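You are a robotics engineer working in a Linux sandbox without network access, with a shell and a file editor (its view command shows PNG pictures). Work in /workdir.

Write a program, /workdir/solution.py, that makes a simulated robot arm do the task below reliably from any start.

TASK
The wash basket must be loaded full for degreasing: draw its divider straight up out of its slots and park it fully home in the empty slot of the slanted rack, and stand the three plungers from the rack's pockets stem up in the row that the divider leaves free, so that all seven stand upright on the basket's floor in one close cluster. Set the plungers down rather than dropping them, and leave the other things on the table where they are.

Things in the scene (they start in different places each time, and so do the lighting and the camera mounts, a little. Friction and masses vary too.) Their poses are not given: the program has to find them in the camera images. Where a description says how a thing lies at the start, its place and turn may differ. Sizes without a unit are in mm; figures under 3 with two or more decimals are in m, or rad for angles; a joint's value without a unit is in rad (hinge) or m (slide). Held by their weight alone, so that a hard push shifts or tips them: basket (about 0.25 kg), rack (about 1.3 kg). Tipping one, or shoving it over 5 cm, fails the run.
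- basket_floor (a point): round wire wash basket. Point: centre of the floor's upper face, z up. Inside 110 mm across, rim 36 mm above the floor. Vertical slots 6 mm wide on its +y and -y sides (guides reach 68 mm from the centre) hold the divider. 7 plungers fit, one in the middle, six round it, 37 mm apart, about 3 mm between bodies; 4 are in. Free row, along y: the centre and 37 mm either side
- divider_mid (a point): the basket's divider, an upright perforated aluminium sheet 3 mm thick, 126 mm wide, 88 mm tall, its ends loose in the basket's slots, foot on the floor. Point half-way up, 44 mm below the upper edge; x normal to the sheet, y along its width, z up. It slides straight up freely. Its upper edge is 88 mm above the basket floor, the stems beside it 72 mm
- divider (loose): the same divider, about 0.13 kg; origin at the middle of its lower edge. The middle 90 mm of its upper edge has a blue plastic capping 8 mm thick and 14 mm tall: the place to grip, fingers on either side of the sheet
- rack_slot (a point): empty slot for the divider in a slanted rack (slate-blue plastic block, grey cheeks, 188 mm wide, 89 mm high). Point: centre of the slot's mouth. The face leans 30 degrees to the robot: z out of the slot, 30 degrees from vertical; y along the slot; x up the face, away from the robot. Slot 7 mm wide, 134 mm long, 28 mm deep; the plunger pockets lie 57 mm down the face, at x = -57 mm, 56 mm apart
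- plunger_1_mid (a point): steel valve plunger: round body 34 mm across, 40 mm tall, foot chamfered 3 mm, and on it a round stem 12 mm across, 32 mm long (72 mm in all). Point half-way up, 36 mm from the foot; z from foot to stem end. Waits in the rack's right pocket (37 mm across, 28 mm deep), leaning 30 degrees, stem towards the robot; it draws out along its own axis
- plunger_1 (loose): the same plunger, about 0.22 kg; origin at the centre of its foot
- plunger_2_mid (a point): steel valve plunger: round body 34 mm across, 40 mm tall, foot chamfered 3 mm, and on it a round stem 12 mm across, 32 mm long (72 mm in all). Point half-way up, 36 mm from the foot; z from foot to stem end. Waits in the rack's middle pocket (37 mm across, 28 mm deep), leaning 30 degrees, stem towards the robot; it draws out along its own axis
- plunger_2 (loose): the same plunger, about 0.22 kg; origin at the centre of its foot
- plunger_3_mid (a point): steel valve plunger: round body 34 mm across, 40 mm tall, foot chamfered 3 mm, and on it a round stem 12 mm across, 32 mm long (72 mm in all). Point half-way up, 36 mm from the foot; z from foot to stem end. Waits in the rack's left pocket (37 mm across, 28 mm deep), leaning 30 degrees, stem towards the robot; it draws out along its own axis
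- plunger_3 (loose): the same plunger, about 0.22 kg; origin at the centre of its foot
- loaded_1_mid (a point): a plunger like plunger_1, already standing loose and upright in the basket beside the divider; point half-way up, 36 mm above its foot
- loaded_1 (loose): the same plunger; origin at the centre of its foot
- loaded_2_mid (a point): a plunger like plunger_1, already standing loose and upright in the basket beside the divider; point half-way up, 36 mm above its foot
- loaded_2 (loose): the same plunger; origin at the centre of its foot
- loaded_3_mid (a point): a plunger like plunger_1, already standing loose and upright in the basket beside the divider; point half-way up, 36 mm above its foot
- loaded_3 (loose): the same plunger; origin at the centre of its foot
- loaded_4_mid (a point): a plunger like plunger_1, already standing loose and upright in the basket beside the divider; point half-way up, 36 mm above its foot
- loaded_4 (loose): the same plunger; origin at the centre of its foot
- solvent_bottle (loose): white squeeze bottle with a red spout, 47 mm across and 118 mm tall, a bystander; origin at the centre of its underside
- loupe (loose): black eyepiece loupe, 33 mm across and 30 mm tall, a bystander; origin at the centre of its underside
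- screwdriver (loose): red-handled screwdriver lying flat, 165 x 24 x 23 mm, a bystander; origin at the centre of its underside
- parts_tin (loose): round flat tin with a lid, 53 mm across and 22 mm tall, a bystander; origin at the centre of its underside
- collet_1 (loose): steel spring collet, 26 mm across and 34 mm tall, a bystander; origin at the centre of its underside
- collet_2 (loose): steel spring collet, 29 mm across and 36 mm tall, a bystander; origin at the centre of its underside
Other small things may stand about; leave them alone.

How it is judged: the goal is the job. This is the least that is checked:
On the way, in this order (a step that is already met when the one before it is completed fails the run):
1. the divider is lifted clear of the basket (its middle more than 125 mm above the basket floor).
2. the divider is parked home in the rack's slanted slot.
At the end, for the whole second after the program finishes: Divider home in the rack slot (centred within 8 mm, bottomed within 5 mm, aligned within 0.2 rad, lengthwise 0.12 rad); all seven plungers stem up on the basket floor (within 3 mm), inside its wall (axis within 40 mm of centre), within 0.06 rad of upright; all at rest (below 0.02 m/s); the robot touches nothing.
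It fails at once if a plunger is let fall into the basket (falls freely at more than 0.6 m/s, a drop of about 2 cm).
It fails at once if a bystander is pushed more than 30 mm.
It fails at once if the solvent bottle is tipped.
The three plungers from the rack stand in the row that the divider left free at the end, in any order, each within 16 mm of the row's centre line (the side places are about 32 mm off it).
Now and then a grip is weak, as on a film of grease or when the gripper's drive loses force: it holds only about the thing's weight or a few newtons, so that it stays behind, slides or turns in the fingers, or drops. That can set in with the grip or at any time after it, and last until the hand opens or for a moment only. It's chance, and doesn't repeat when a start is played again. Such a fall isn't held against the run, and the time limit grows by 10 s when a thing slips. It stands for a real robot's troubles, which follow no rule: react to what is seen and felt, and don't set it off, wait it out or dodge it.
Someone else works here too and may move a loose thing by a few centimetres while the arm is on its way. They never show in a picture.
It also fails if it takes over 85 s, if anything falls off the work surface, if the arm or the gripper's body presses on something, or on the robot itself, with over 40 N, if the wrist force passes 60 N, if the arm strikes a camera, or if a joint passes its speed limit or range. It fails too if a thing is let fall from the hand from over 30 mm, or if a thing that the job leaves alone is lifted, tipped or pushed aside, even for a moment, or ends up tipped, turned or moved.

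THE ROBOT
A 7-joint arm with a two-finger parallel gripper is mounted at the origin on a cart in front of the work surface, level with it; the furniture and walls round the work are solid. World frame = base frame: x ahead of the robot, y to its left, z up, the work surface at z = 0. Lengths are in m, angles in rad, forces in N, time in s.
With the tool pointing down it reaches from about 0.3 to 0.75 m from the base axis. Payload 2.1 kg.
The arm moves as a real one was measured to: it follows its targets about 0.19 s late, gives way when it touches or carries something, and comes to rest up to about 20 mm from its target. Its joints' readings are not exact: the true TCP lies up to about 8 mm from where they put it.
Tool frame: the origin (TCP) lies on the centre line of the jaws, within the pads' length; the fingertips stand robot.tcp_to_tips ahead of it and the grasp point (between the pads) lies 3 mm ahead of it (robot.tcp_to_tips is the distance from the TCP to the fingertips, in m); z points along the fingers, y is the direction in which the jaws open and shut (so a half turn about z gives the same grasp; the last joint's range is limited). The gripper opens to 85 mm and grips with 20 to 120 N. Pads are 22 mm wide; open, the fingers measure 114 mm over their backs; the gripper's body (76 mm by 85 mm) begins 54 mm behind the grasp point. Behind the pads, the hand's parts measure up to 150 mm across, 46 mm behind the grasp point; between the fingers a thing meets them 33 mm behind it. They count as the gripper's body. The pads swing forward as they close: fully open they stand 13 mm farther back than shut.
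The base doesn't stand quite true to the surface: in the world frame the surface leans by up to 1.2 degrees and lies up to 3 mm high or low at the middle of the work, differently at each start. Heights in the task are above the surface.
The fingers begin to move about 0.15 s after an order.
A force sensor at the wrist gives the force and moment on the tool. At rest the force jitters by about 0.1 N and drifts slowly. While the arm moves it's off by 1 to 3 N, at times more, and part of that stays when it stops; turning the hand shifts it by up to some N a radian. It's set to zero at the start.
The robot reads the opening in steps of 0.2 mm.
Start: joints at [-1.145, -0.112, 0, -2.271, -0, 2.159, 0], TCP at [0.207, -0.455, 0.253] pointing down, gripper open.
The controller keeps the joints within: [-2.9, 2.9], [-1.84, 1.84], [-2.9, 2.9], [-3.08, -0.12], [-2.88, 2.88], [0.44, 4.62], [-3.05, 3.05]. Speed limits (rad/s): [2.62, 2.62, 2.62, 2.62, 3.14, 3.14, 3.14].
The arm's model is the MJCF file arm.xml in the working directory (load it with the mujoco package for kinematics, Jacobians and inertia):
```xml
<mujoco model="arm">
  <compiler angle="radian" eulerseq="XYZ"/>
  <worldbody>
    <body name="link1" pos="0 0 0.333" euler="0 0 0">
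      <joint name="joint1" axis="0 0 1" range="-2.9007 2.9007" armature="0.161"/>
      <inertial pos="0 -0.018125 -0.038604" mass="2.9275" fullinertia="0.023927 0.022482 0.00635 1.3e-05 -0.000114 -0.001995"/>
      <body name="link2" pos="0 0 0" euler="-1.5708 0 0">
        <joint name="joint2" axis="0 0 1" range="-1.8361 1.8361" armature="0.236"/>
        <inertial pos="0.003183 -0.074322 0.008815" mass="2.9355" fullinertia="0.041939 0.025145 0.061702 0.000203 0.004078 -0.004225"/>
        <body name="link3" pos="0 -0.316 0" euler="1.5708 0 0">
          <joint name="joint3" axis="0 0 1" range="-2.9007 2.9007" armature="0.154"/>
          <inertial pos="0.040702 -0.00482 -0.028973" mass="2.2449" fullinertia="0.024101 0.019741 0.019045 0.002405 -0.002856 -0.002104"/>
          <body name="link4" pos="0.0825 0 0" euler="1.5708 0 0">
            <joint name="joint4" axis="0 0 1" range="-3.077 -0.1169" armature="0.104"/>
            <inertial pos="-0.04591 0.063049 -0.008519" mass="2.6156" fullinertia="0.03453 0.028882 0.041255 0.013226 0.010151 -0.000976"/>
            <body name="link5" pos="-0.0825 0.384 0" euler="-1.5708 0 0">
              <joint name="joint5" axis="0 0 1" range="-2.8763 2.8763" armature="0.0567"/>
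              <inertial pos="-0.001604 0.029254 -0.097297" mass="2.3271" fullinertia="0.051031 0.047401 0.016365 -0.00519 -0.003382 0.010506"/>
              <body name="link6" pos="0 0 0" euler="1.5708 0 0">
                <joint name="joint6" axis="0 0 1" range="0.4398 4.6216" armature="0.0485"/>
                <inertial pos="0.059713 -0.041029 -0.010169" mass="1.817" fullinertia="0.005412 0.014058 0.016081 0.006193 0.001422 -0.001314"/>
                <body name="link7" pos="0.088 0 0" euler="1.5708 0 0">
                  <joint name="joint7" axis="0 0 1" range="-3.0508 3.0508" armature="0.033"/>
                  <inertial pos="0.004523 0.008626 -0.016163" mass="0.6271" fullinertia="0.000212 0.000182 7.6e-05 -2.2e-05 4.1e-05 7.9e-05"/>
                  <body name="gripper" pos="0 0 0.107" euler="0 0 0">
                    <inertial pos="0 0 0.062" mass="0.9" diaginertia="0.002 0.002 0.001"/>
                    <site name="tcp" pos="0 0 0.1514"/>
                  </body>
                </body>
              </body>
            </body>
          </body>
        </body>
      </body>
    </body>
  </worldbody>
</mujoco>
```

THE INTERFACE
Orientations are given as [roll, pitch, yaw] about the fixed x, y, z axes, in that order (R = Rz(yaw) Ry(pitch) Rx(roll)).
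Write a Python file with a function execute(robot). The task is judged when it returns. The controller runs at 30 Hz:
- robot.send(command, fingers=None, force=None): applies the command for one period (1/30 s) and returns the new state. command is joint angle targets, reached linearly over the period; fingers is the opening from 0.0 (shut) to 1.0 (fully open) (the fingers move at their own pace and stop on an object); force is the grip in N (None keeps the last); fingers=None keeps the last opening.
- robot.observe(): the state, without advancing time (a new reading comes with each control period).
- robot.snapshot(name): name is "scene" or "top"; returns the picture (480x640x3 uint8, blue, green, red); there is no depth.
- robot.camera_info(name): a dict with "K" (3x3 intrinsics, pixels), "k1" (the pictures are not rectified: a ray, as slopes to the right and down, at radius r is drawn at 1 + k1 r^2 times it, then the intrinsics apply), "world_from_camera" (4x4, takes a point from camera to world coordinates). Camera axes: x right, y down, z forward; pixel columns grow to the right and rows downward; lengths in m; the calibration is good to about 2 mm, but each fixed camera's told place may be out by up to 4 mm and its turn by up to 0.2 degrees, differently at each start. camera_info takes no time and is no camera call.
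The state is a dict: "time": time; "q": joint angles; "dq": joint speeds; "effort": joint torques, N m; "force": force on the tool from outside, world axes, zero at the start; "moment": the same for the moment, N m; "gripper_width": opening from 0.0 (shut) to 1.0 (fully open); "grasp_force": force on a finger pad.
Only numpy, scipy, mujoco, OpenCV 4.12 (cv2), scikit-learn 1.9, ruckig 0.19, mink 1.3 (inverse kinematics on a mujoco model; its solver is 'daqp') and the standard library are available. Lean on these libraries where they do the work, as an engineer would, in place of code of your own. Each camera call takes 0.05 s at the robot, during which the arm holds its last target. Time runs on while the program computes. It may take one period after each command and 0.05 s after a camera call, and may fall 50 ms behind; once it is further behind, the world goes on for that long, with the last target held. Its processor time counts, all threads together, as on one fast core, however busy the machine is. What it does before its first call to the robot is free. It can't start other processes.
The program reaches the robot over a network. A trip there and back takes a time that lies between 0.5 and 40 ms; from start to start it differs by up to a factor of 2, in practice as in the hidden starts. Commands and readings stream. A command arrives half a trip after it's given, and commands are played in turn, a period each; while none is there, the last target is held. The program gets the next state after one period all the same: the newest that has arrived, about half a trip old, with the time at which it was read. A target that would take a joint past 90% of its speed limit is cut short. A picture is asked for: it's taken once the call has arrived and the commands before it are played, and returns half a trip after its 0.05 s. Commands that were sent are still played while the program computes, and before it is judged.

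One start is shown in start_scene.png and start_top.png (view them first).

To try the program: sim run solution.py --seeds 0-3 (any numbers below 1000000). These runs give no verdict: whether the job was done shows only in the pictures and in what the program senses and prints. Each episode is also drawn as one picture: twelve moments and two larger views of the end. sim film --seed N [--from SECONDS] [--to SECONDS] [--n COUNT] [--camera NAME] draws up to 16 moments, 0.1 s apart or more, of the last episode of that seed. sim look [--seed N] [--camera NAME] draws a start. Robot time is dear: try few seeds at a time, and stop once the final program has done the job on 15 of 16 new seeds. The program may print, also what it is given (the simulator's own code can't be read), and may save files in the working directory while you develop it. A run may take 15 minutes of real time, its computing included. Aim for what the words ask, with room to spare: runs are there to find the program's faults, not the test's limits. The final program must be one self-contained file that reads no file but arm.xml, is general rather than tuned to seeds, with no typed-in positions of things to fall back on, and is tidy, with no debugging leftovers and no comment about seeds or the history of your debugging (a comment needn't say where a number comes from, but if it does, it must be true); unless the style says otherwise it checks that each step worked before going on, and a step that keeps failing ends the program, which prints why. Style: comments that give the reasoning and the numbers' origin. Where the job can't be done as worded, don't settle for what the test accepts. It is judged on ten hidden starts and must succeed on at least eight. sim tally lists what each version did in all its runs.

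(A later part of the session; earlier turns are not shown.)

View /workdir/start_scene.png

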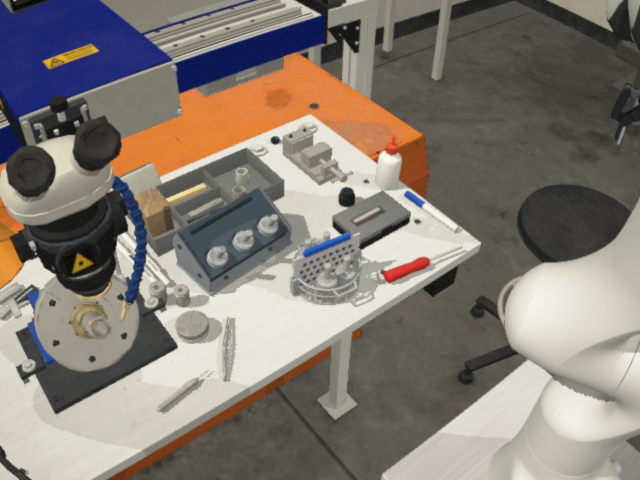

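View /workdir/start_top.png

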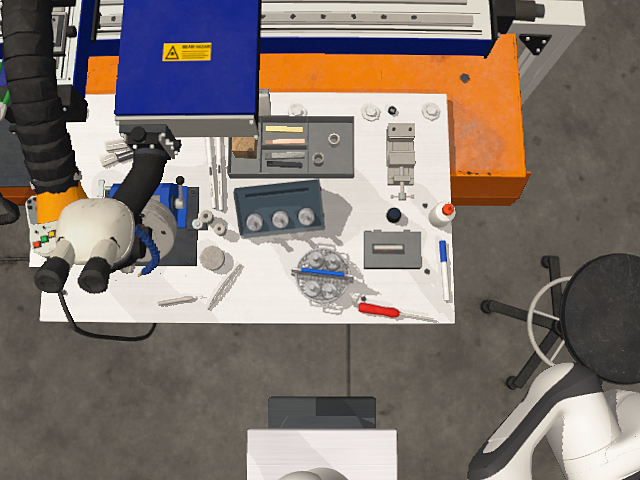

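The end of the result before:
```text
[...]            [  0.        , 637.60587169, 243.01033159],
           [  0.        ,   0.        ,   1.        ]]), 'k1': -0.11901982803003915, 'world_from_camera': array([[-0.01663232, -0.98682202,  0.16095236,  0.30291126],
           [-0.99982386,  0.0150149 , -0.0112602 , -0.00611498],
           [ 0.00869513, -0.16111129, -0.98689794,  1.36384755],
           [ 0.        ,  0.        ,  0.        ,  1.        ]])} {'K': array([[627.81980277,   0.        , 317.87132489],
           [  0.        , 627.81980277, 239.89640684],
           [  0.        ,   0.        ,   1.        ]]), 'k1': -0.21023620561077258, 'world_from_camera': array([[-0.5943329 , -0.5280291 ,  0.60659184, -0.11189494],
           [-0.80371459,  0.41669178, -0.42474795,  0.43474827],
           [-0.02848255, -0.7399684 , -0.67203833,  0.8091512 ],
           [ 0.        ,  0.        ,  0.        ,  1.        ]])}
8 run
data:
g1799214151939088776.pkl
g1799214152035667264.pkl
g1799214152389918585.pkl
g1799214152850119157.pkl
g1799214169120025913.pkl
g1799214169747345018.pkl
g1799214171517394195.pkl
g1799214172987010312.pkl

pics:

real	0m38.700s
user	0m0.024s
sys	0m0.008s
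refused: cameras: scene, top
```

```bash
cd /workdir; cat > dev/m.py <<'E'
import pickle,glob,cv2,numpy as np
D=[pickle.load(open(f,'rb')) for f in sorted(glob.glob('data/g*'))]
for n,(y0,y1,x0,x1) in (('top',(150,350,190,430)),('scene',(150,350,150,420))):
    t=[cv2.resize(d[n][0][y0:y1,x0:x1],None,fx=2,fy=2,interpolation=cv2.INTER_CUBIC) for d in D]
    cv2.imwrite(f'/tmp/{n}.png',np.vstack([np.hstack(t[:4]),np.hstack(t[4:])]))
    print((D[0][n][0].astype(float)-D[0][n][1]).std())
E
python dev/m.py
```

View /tmp/top.png

View /tmp/scene.png

```text
1.1522128416480872
1.8183309985844915
```

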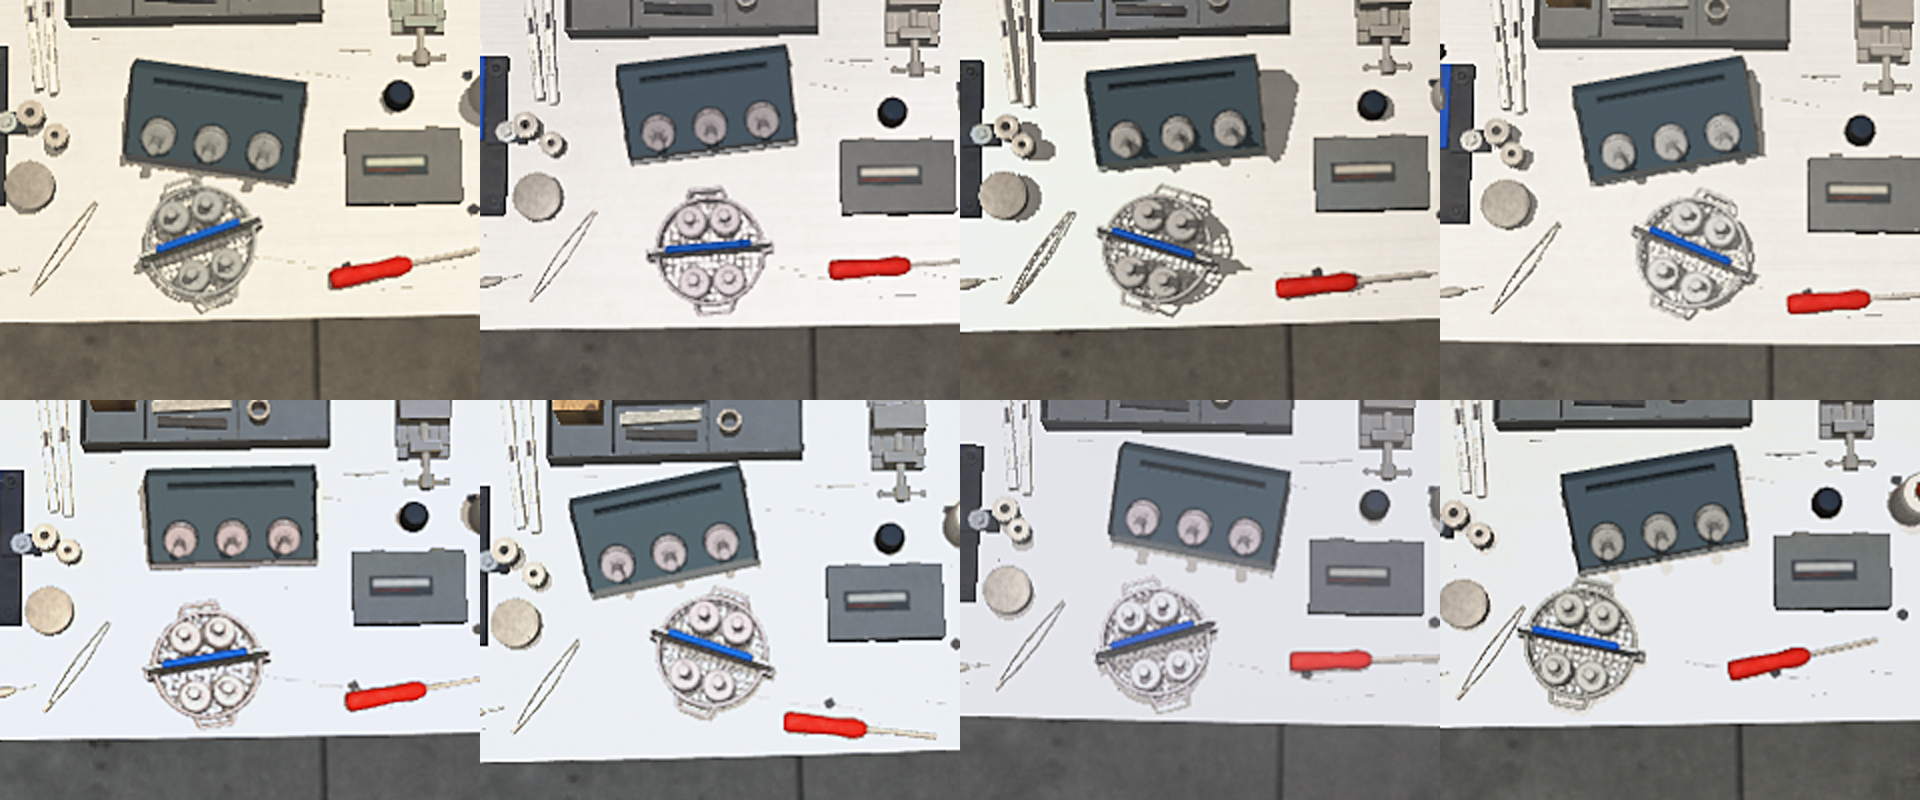

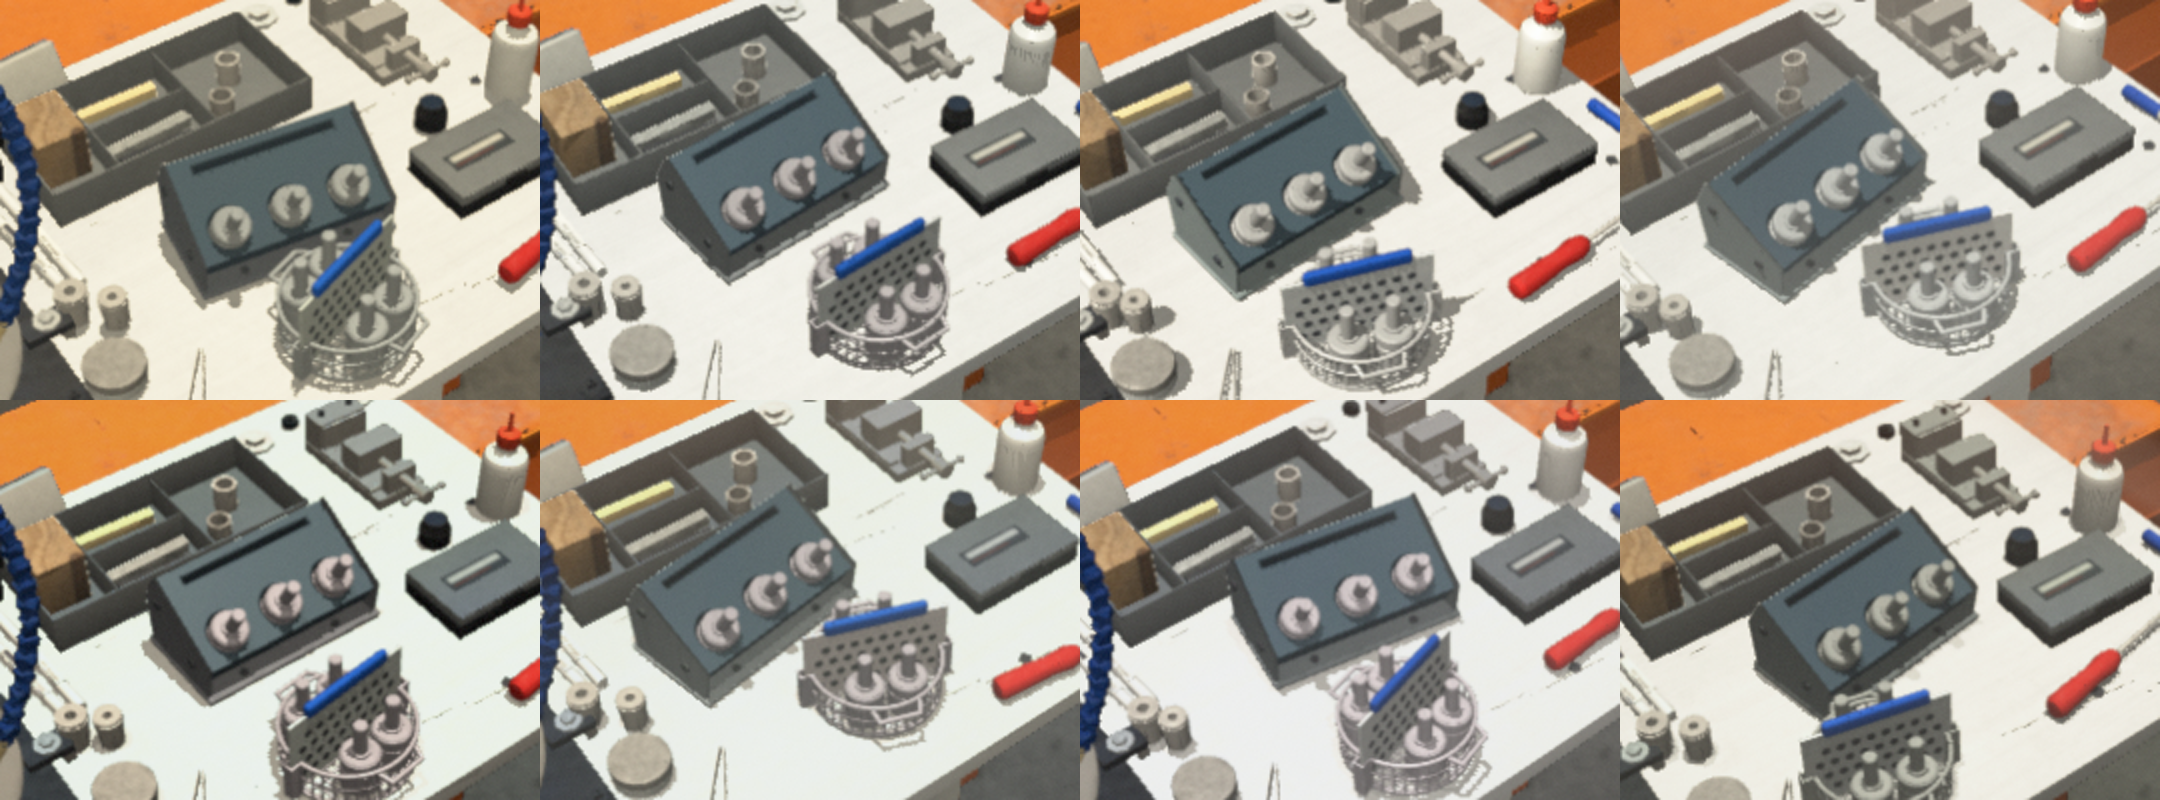

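```bash
cd /workdir; cat > dev/ident.py <<'E'
import numpy as np, pickle, mujoco
from scipy.spatial.transform import Rotation as Rot
m=mujoco.MjModel.from_xml_path('arm.xml'); d=mujoco.MjData(m)
def fk(q):
    d.qpos[:]=q; mujoco.mj_kinematics(m,d); mujoco.mj_comPos(m,d)
    J=np.zeros((6,7)); mujoco.mj_jacSite(m,d,J[:3],J[3:],0)
    return d.site_xpos[0].copy(), d.site_xmat[0].reshape(3,3).copy(),J
def ik(p,R,q):
    q=q.copy()
    for i in range(50):
        a,b,J=fk(q); e=np.r_[p-a,Rot.from_matrix(R@b.T).as_rotvec()]
        Jp=np.linalg.pinv(J); n=np.zeros(7); n[2]=-q[2]
        q+=np.clip(Jp@e+(np.eye(7)-Jp@J)@n*.5,-.2,.2)
    return q
def ori(yaw,tilt): return Rot.from_euler('y',-tilt).as_matrix()@Rot.from_euler('xyz',[np.pi,0,yaw]).as_matrix()
def execute(robot):
    L=[];S=[]
    q=np.array([-1.145,-0.112,0,-2.271,0,2.159,0]); print(fk(q)[:2])
    def send(c,f=None):
        s=robot.send(c,fingers=f); L.append((np.array(c),s))
    def go(q1,T,hold=1.0,f=None):
        nonlocal q
        n=int(T*30)
        for i in range(n):
            u=(i+1)/n; send(q+(q1-q)*(u**3*(10-15*u+6*u*u)),f)
        q=q1
        for i in range(int(hold*30)): send(q,f)
    def snap(): S.append((L[-1][1],robot.snapshot('top'),robot.snapshot('scene')))
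    Q=[];qq=q
    go(ik(np.array([.44,0,.22]),ori(-np.pi/2,0),q),2,1.5,0.3)
    go(ik(np.array([.44,0,.15]),ori(-np.pi/2,0),q),1,1.5); snap()
    q0=q.copy()
    # slow triangle on all joints
    for a,T in((.02,2),(-.02,4),(0,2),(.06,1),(-.06,2),(0,1)):
        q1=q0+a*np.array([1,-1,1,1,1,1,1])+np.array([0,-1,0,1,0,0,0])*max(0,-a)*1.5; n=int(T*30)
        for i in range(n): send(q+(q1-q)*(i+1)/n)
        q=q1
        for i in range(20): send(q)
    go(ik(np.array([.44,0,.15]),ori(0,0),q),1.5,1,0.14); snap()
    go(ik(np.array([.52,.06,.18]),ori(0,.5236),q),1.5,1); snap()
    go(ik(np.array([.54,.06,.2]),ori(-np.pi/2,.5236),q),1.5,1); snap()
    go(ik(np.array([.44,-.15,.2]),ori(0,.5236),q),1.5,1); snap()
    go(ik(np.array([.36,-.15,.2]),ori(0,0),q),1.5,1); snap()
    pickle.dump((L,S,robot.camera_info('top'),robot.camera_info('scene')),open('data/ident.pkl','wb'))
E
sim run dev/ident.py --seeds 1; python -c "import matplotlib; print('mpl')"; python -c "
import pickle,cv2,numpy as np
L,S,_,_=pickle.load(open('data/ident.pkl','rb'))
cv2.imwrite('/tmp/a.png',np.vstack([np.hstack([s[1] for s in S[:3]]),np.hstack([s[2] for s in S[:3]]),np.hstack([s[1] for s in S[3:]]),np.hstack([s[2] for s in S[3:]])]))"
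```

View /tmp/a.png

```text
seed 1: ran (36.55 s)
  peaks (forces smoothed over 0.04 s; joint_speed as a share of its limit): {'wrist_N': 1.62, 'joint_speed': 0.77}
  printed:
    (array([ 0.20648789, -0.45526789,  0.25340665]), array([[ 4.13046883e-01, -9.10709763e-01,  6.64852885e-06],
           [-9.10709763e-01, -4.13046883e-01,  3.01539991e-06],
           [-1.90095217e-14, -7.30038167e-06, -1.00000000e+00]]))
seed 1 drawn, picture: /workdir/pics/film_9_1.png
1 run
Traceback (most recent call last):
  File "<string>", line 1, in <module>
    import matplotlib; print('mpl')
    ^^^^^^^^^^^^^^^^^
ModuleNotFoundError: No module named 'matplotlib'
```

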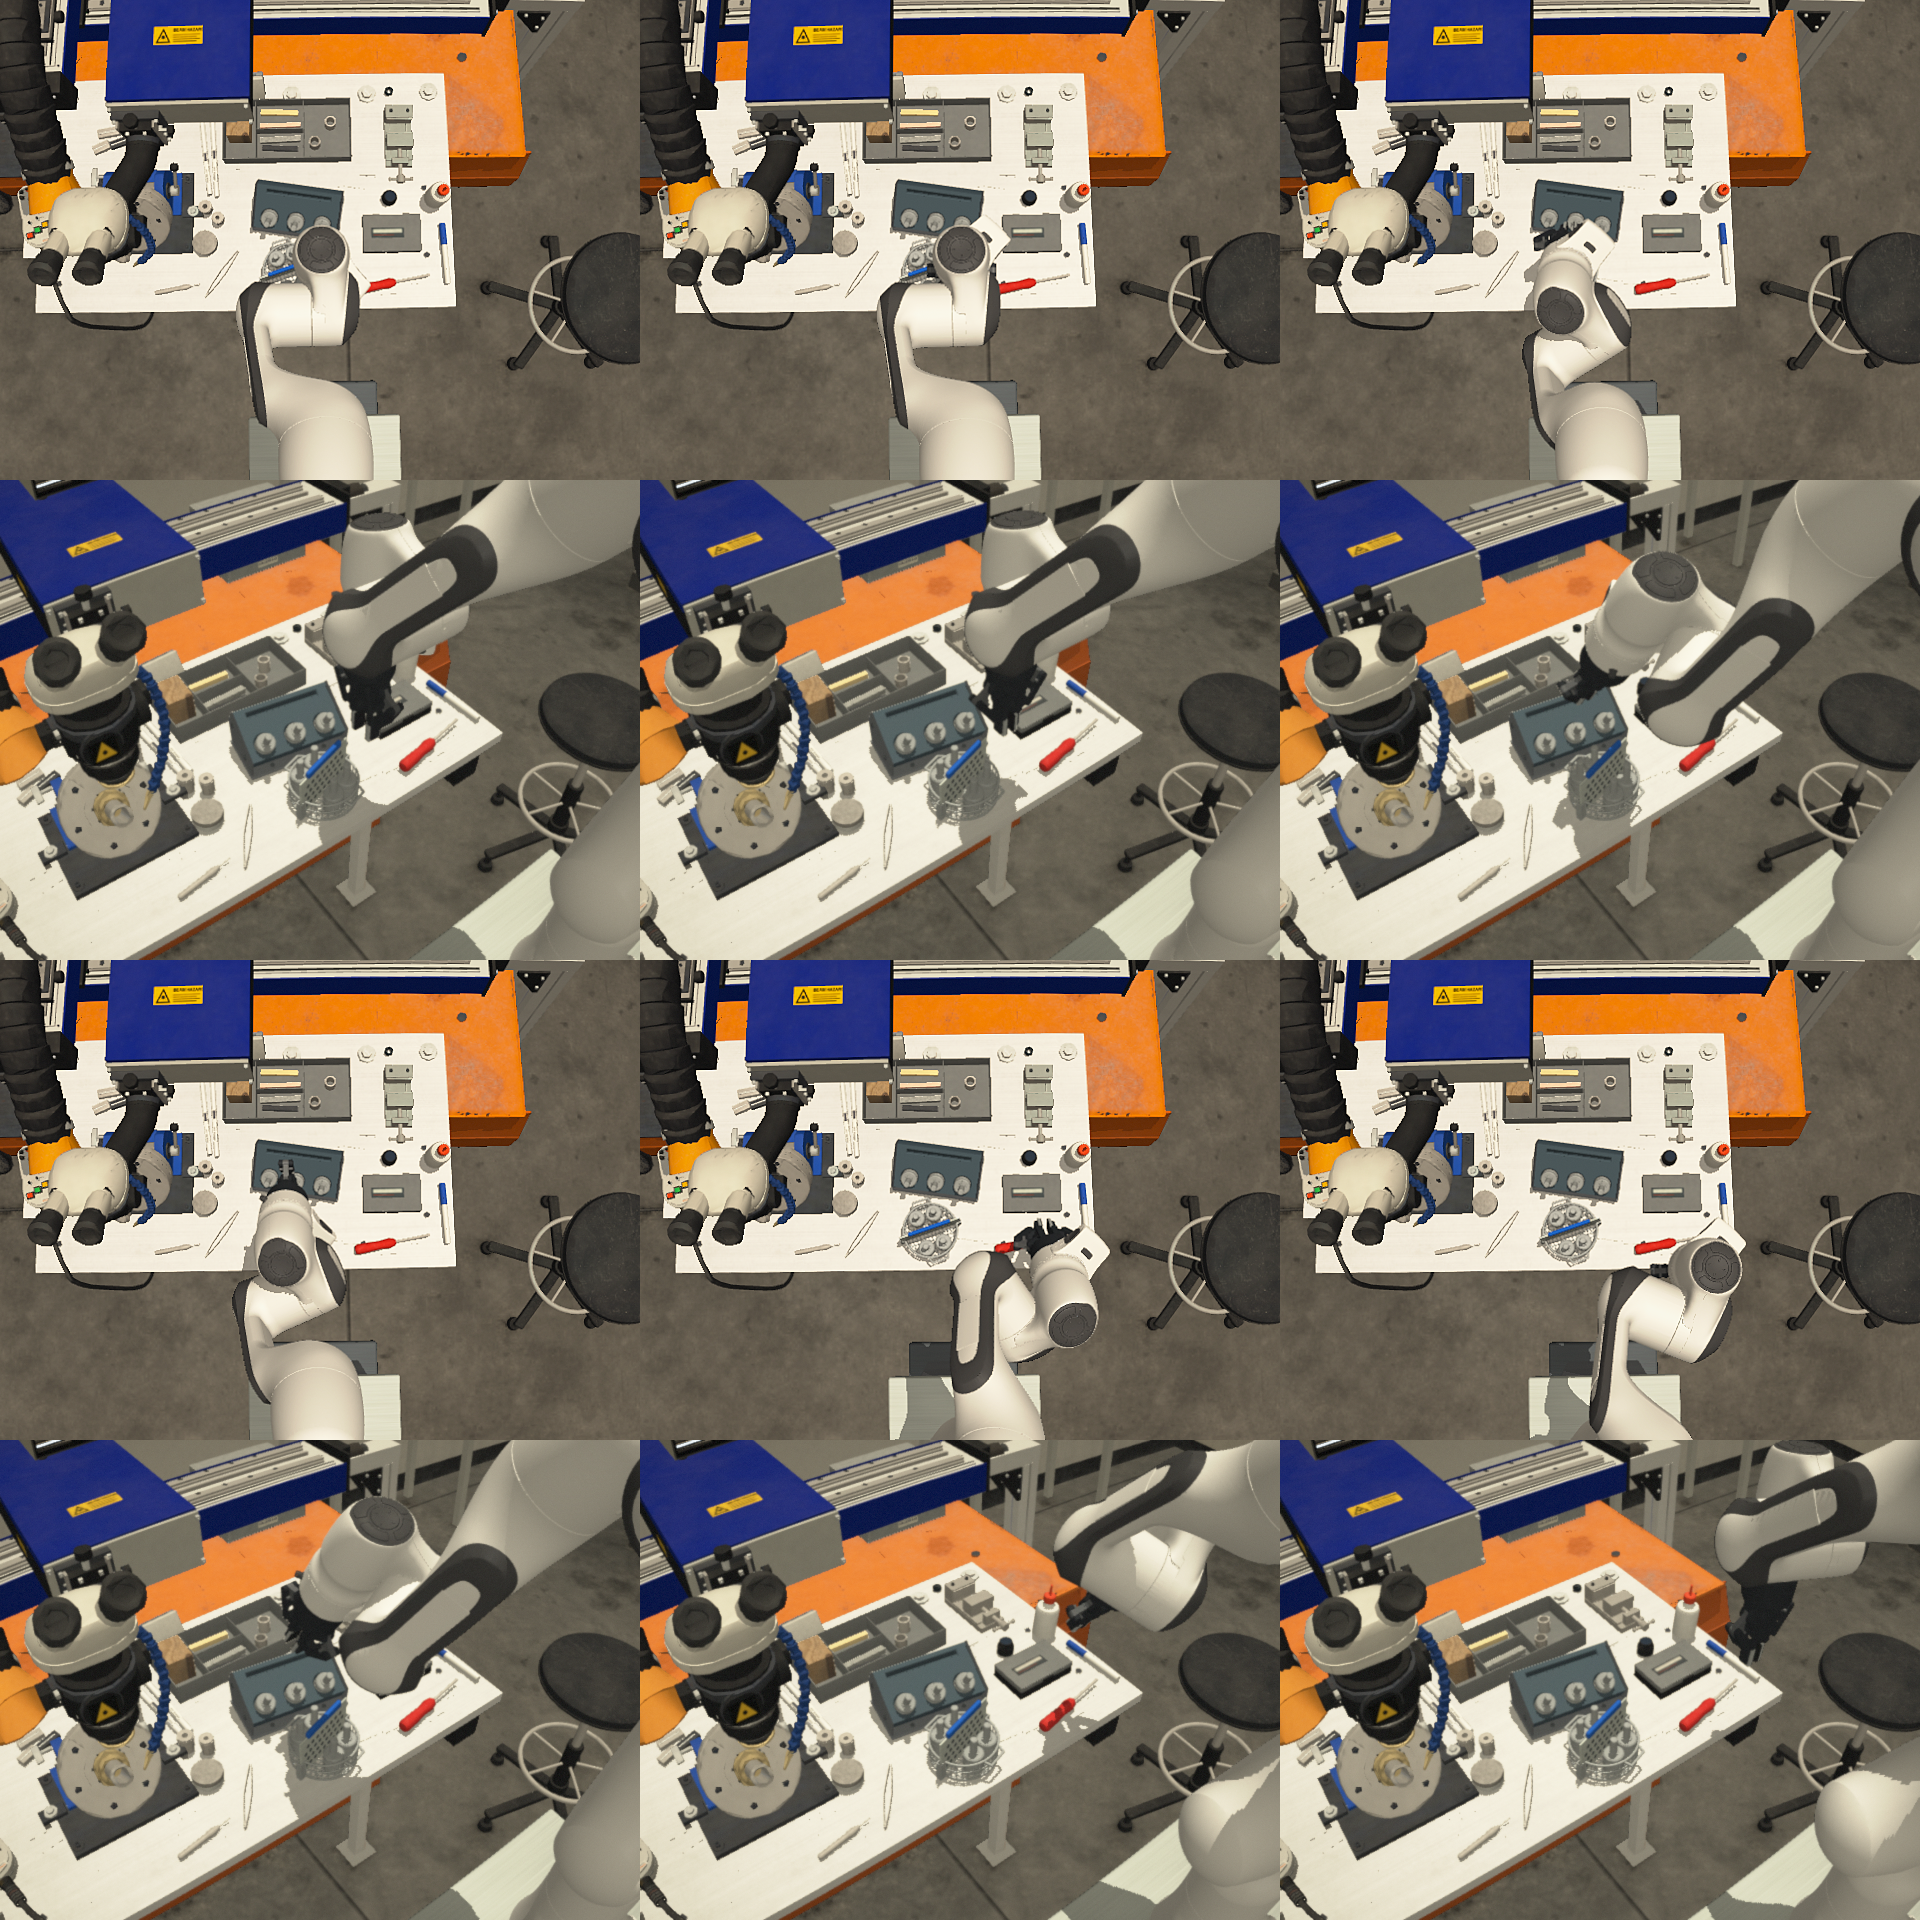

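```bash
cd /workdir; cat > dev/plot.py <<'E'
import cv2,numpy as np
C=[(0,0,255),(0,150,0),(255,0,0),(0,160,220),(200,0,200),(200,200,0),(0,0,0),(128,128,128)]
def plot(t,panels,fn,W=1800,H=240,marks=()):
    out=[]
    for name,Y in panels:
        Y=np.asarray(Y,float); Y=Y.reshape(len(t),-1); im=np.full((H,W,3),255,np.uint8)
        lo,hi=np.nanmin(Y),np.nanmax(Y); hi+=1e-9
        X=60+(t-t[0])/(t[-1]-t[0])*(W-70); f=lambda y:H-10-(y-lo)/(hi-lo)*(H-20)
        st=10**np.floor(np.log10((hi-lo)/2)); 
        if (hi-lo)/st>10: st*=2
        for y in np.arange(np.ceil(lo/st)*st,hi,st):
            cv2.line(im,(60,int(f(y))),(W,int(f(y))),(225,)*3); cv2.putText(im,'%.4g'%(round(y/st)*st),(2,int(f(y))+4),0,.4,(0,0,0))
        for s in np.arange(np.ceil(t[0]),t[-1],1):
            x=int(np.interp(s,t,X)); cv2.line(im,(x,0),(x,H),(225,)*3); cv2.putText(im,'%d'%s,(x,H-1),0,.35,(0,0,0))
        for k in range(Y.shape[1]): cv2.polylines(im,[(np.c_[X,f(np.nan_to_num(Y[:,k]))]*16).astype(np.int32)],False,C[k%8],1,cv2.LINE_AA,4)
        cv2.putText(im,name,(70,14),0,.5,(0,0,0)); out.append(im)
    cv2.imwrite(fn,np.vstack(out))
E
cat > dev/an.py <<'E'
import sys; sys.path.insert(0,'dev')
from plot import *; import pickle; from ident import *
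L,S,_,_=pickle.load(open('data/ident.pkl','rb'))
c=np.array([l[0] for l in L]); g=lambda k:np.array([l[1][k] for l in L])
t=g('time');q=g('q');dq=g('dq');ef=g('effort')
tau=[]
for a in q:
    d.qpos[:]=a; d.qvel[:]=0; mujoco.mj_forward(m,d); tau.append(d.qfrc_bias.copy())
tau=ef-np.array(tau)
e=np.array([fk(a)[0]-fk(b)[0] for a,b in zip(q,c)])
plot(t,[('c-q',np.clip(c-q,-.04,.04)),('tcp err',np.clip(e*1e3,-25,25)),('dq',np.clip(dq,-.1,.1)),('tau',np.clip(tau,-4,4)),('F',g('force')),('M',g('moment')),('w',g('gripper_width'))],'/tmp/a.png')
print(np.unique(np.round(np.diff(t),3),return_counts=True))
E
python dev/an.py
```

View /tmp/a.png

```text
(array([0.033, 0.158]), array([1029,    5]))
```

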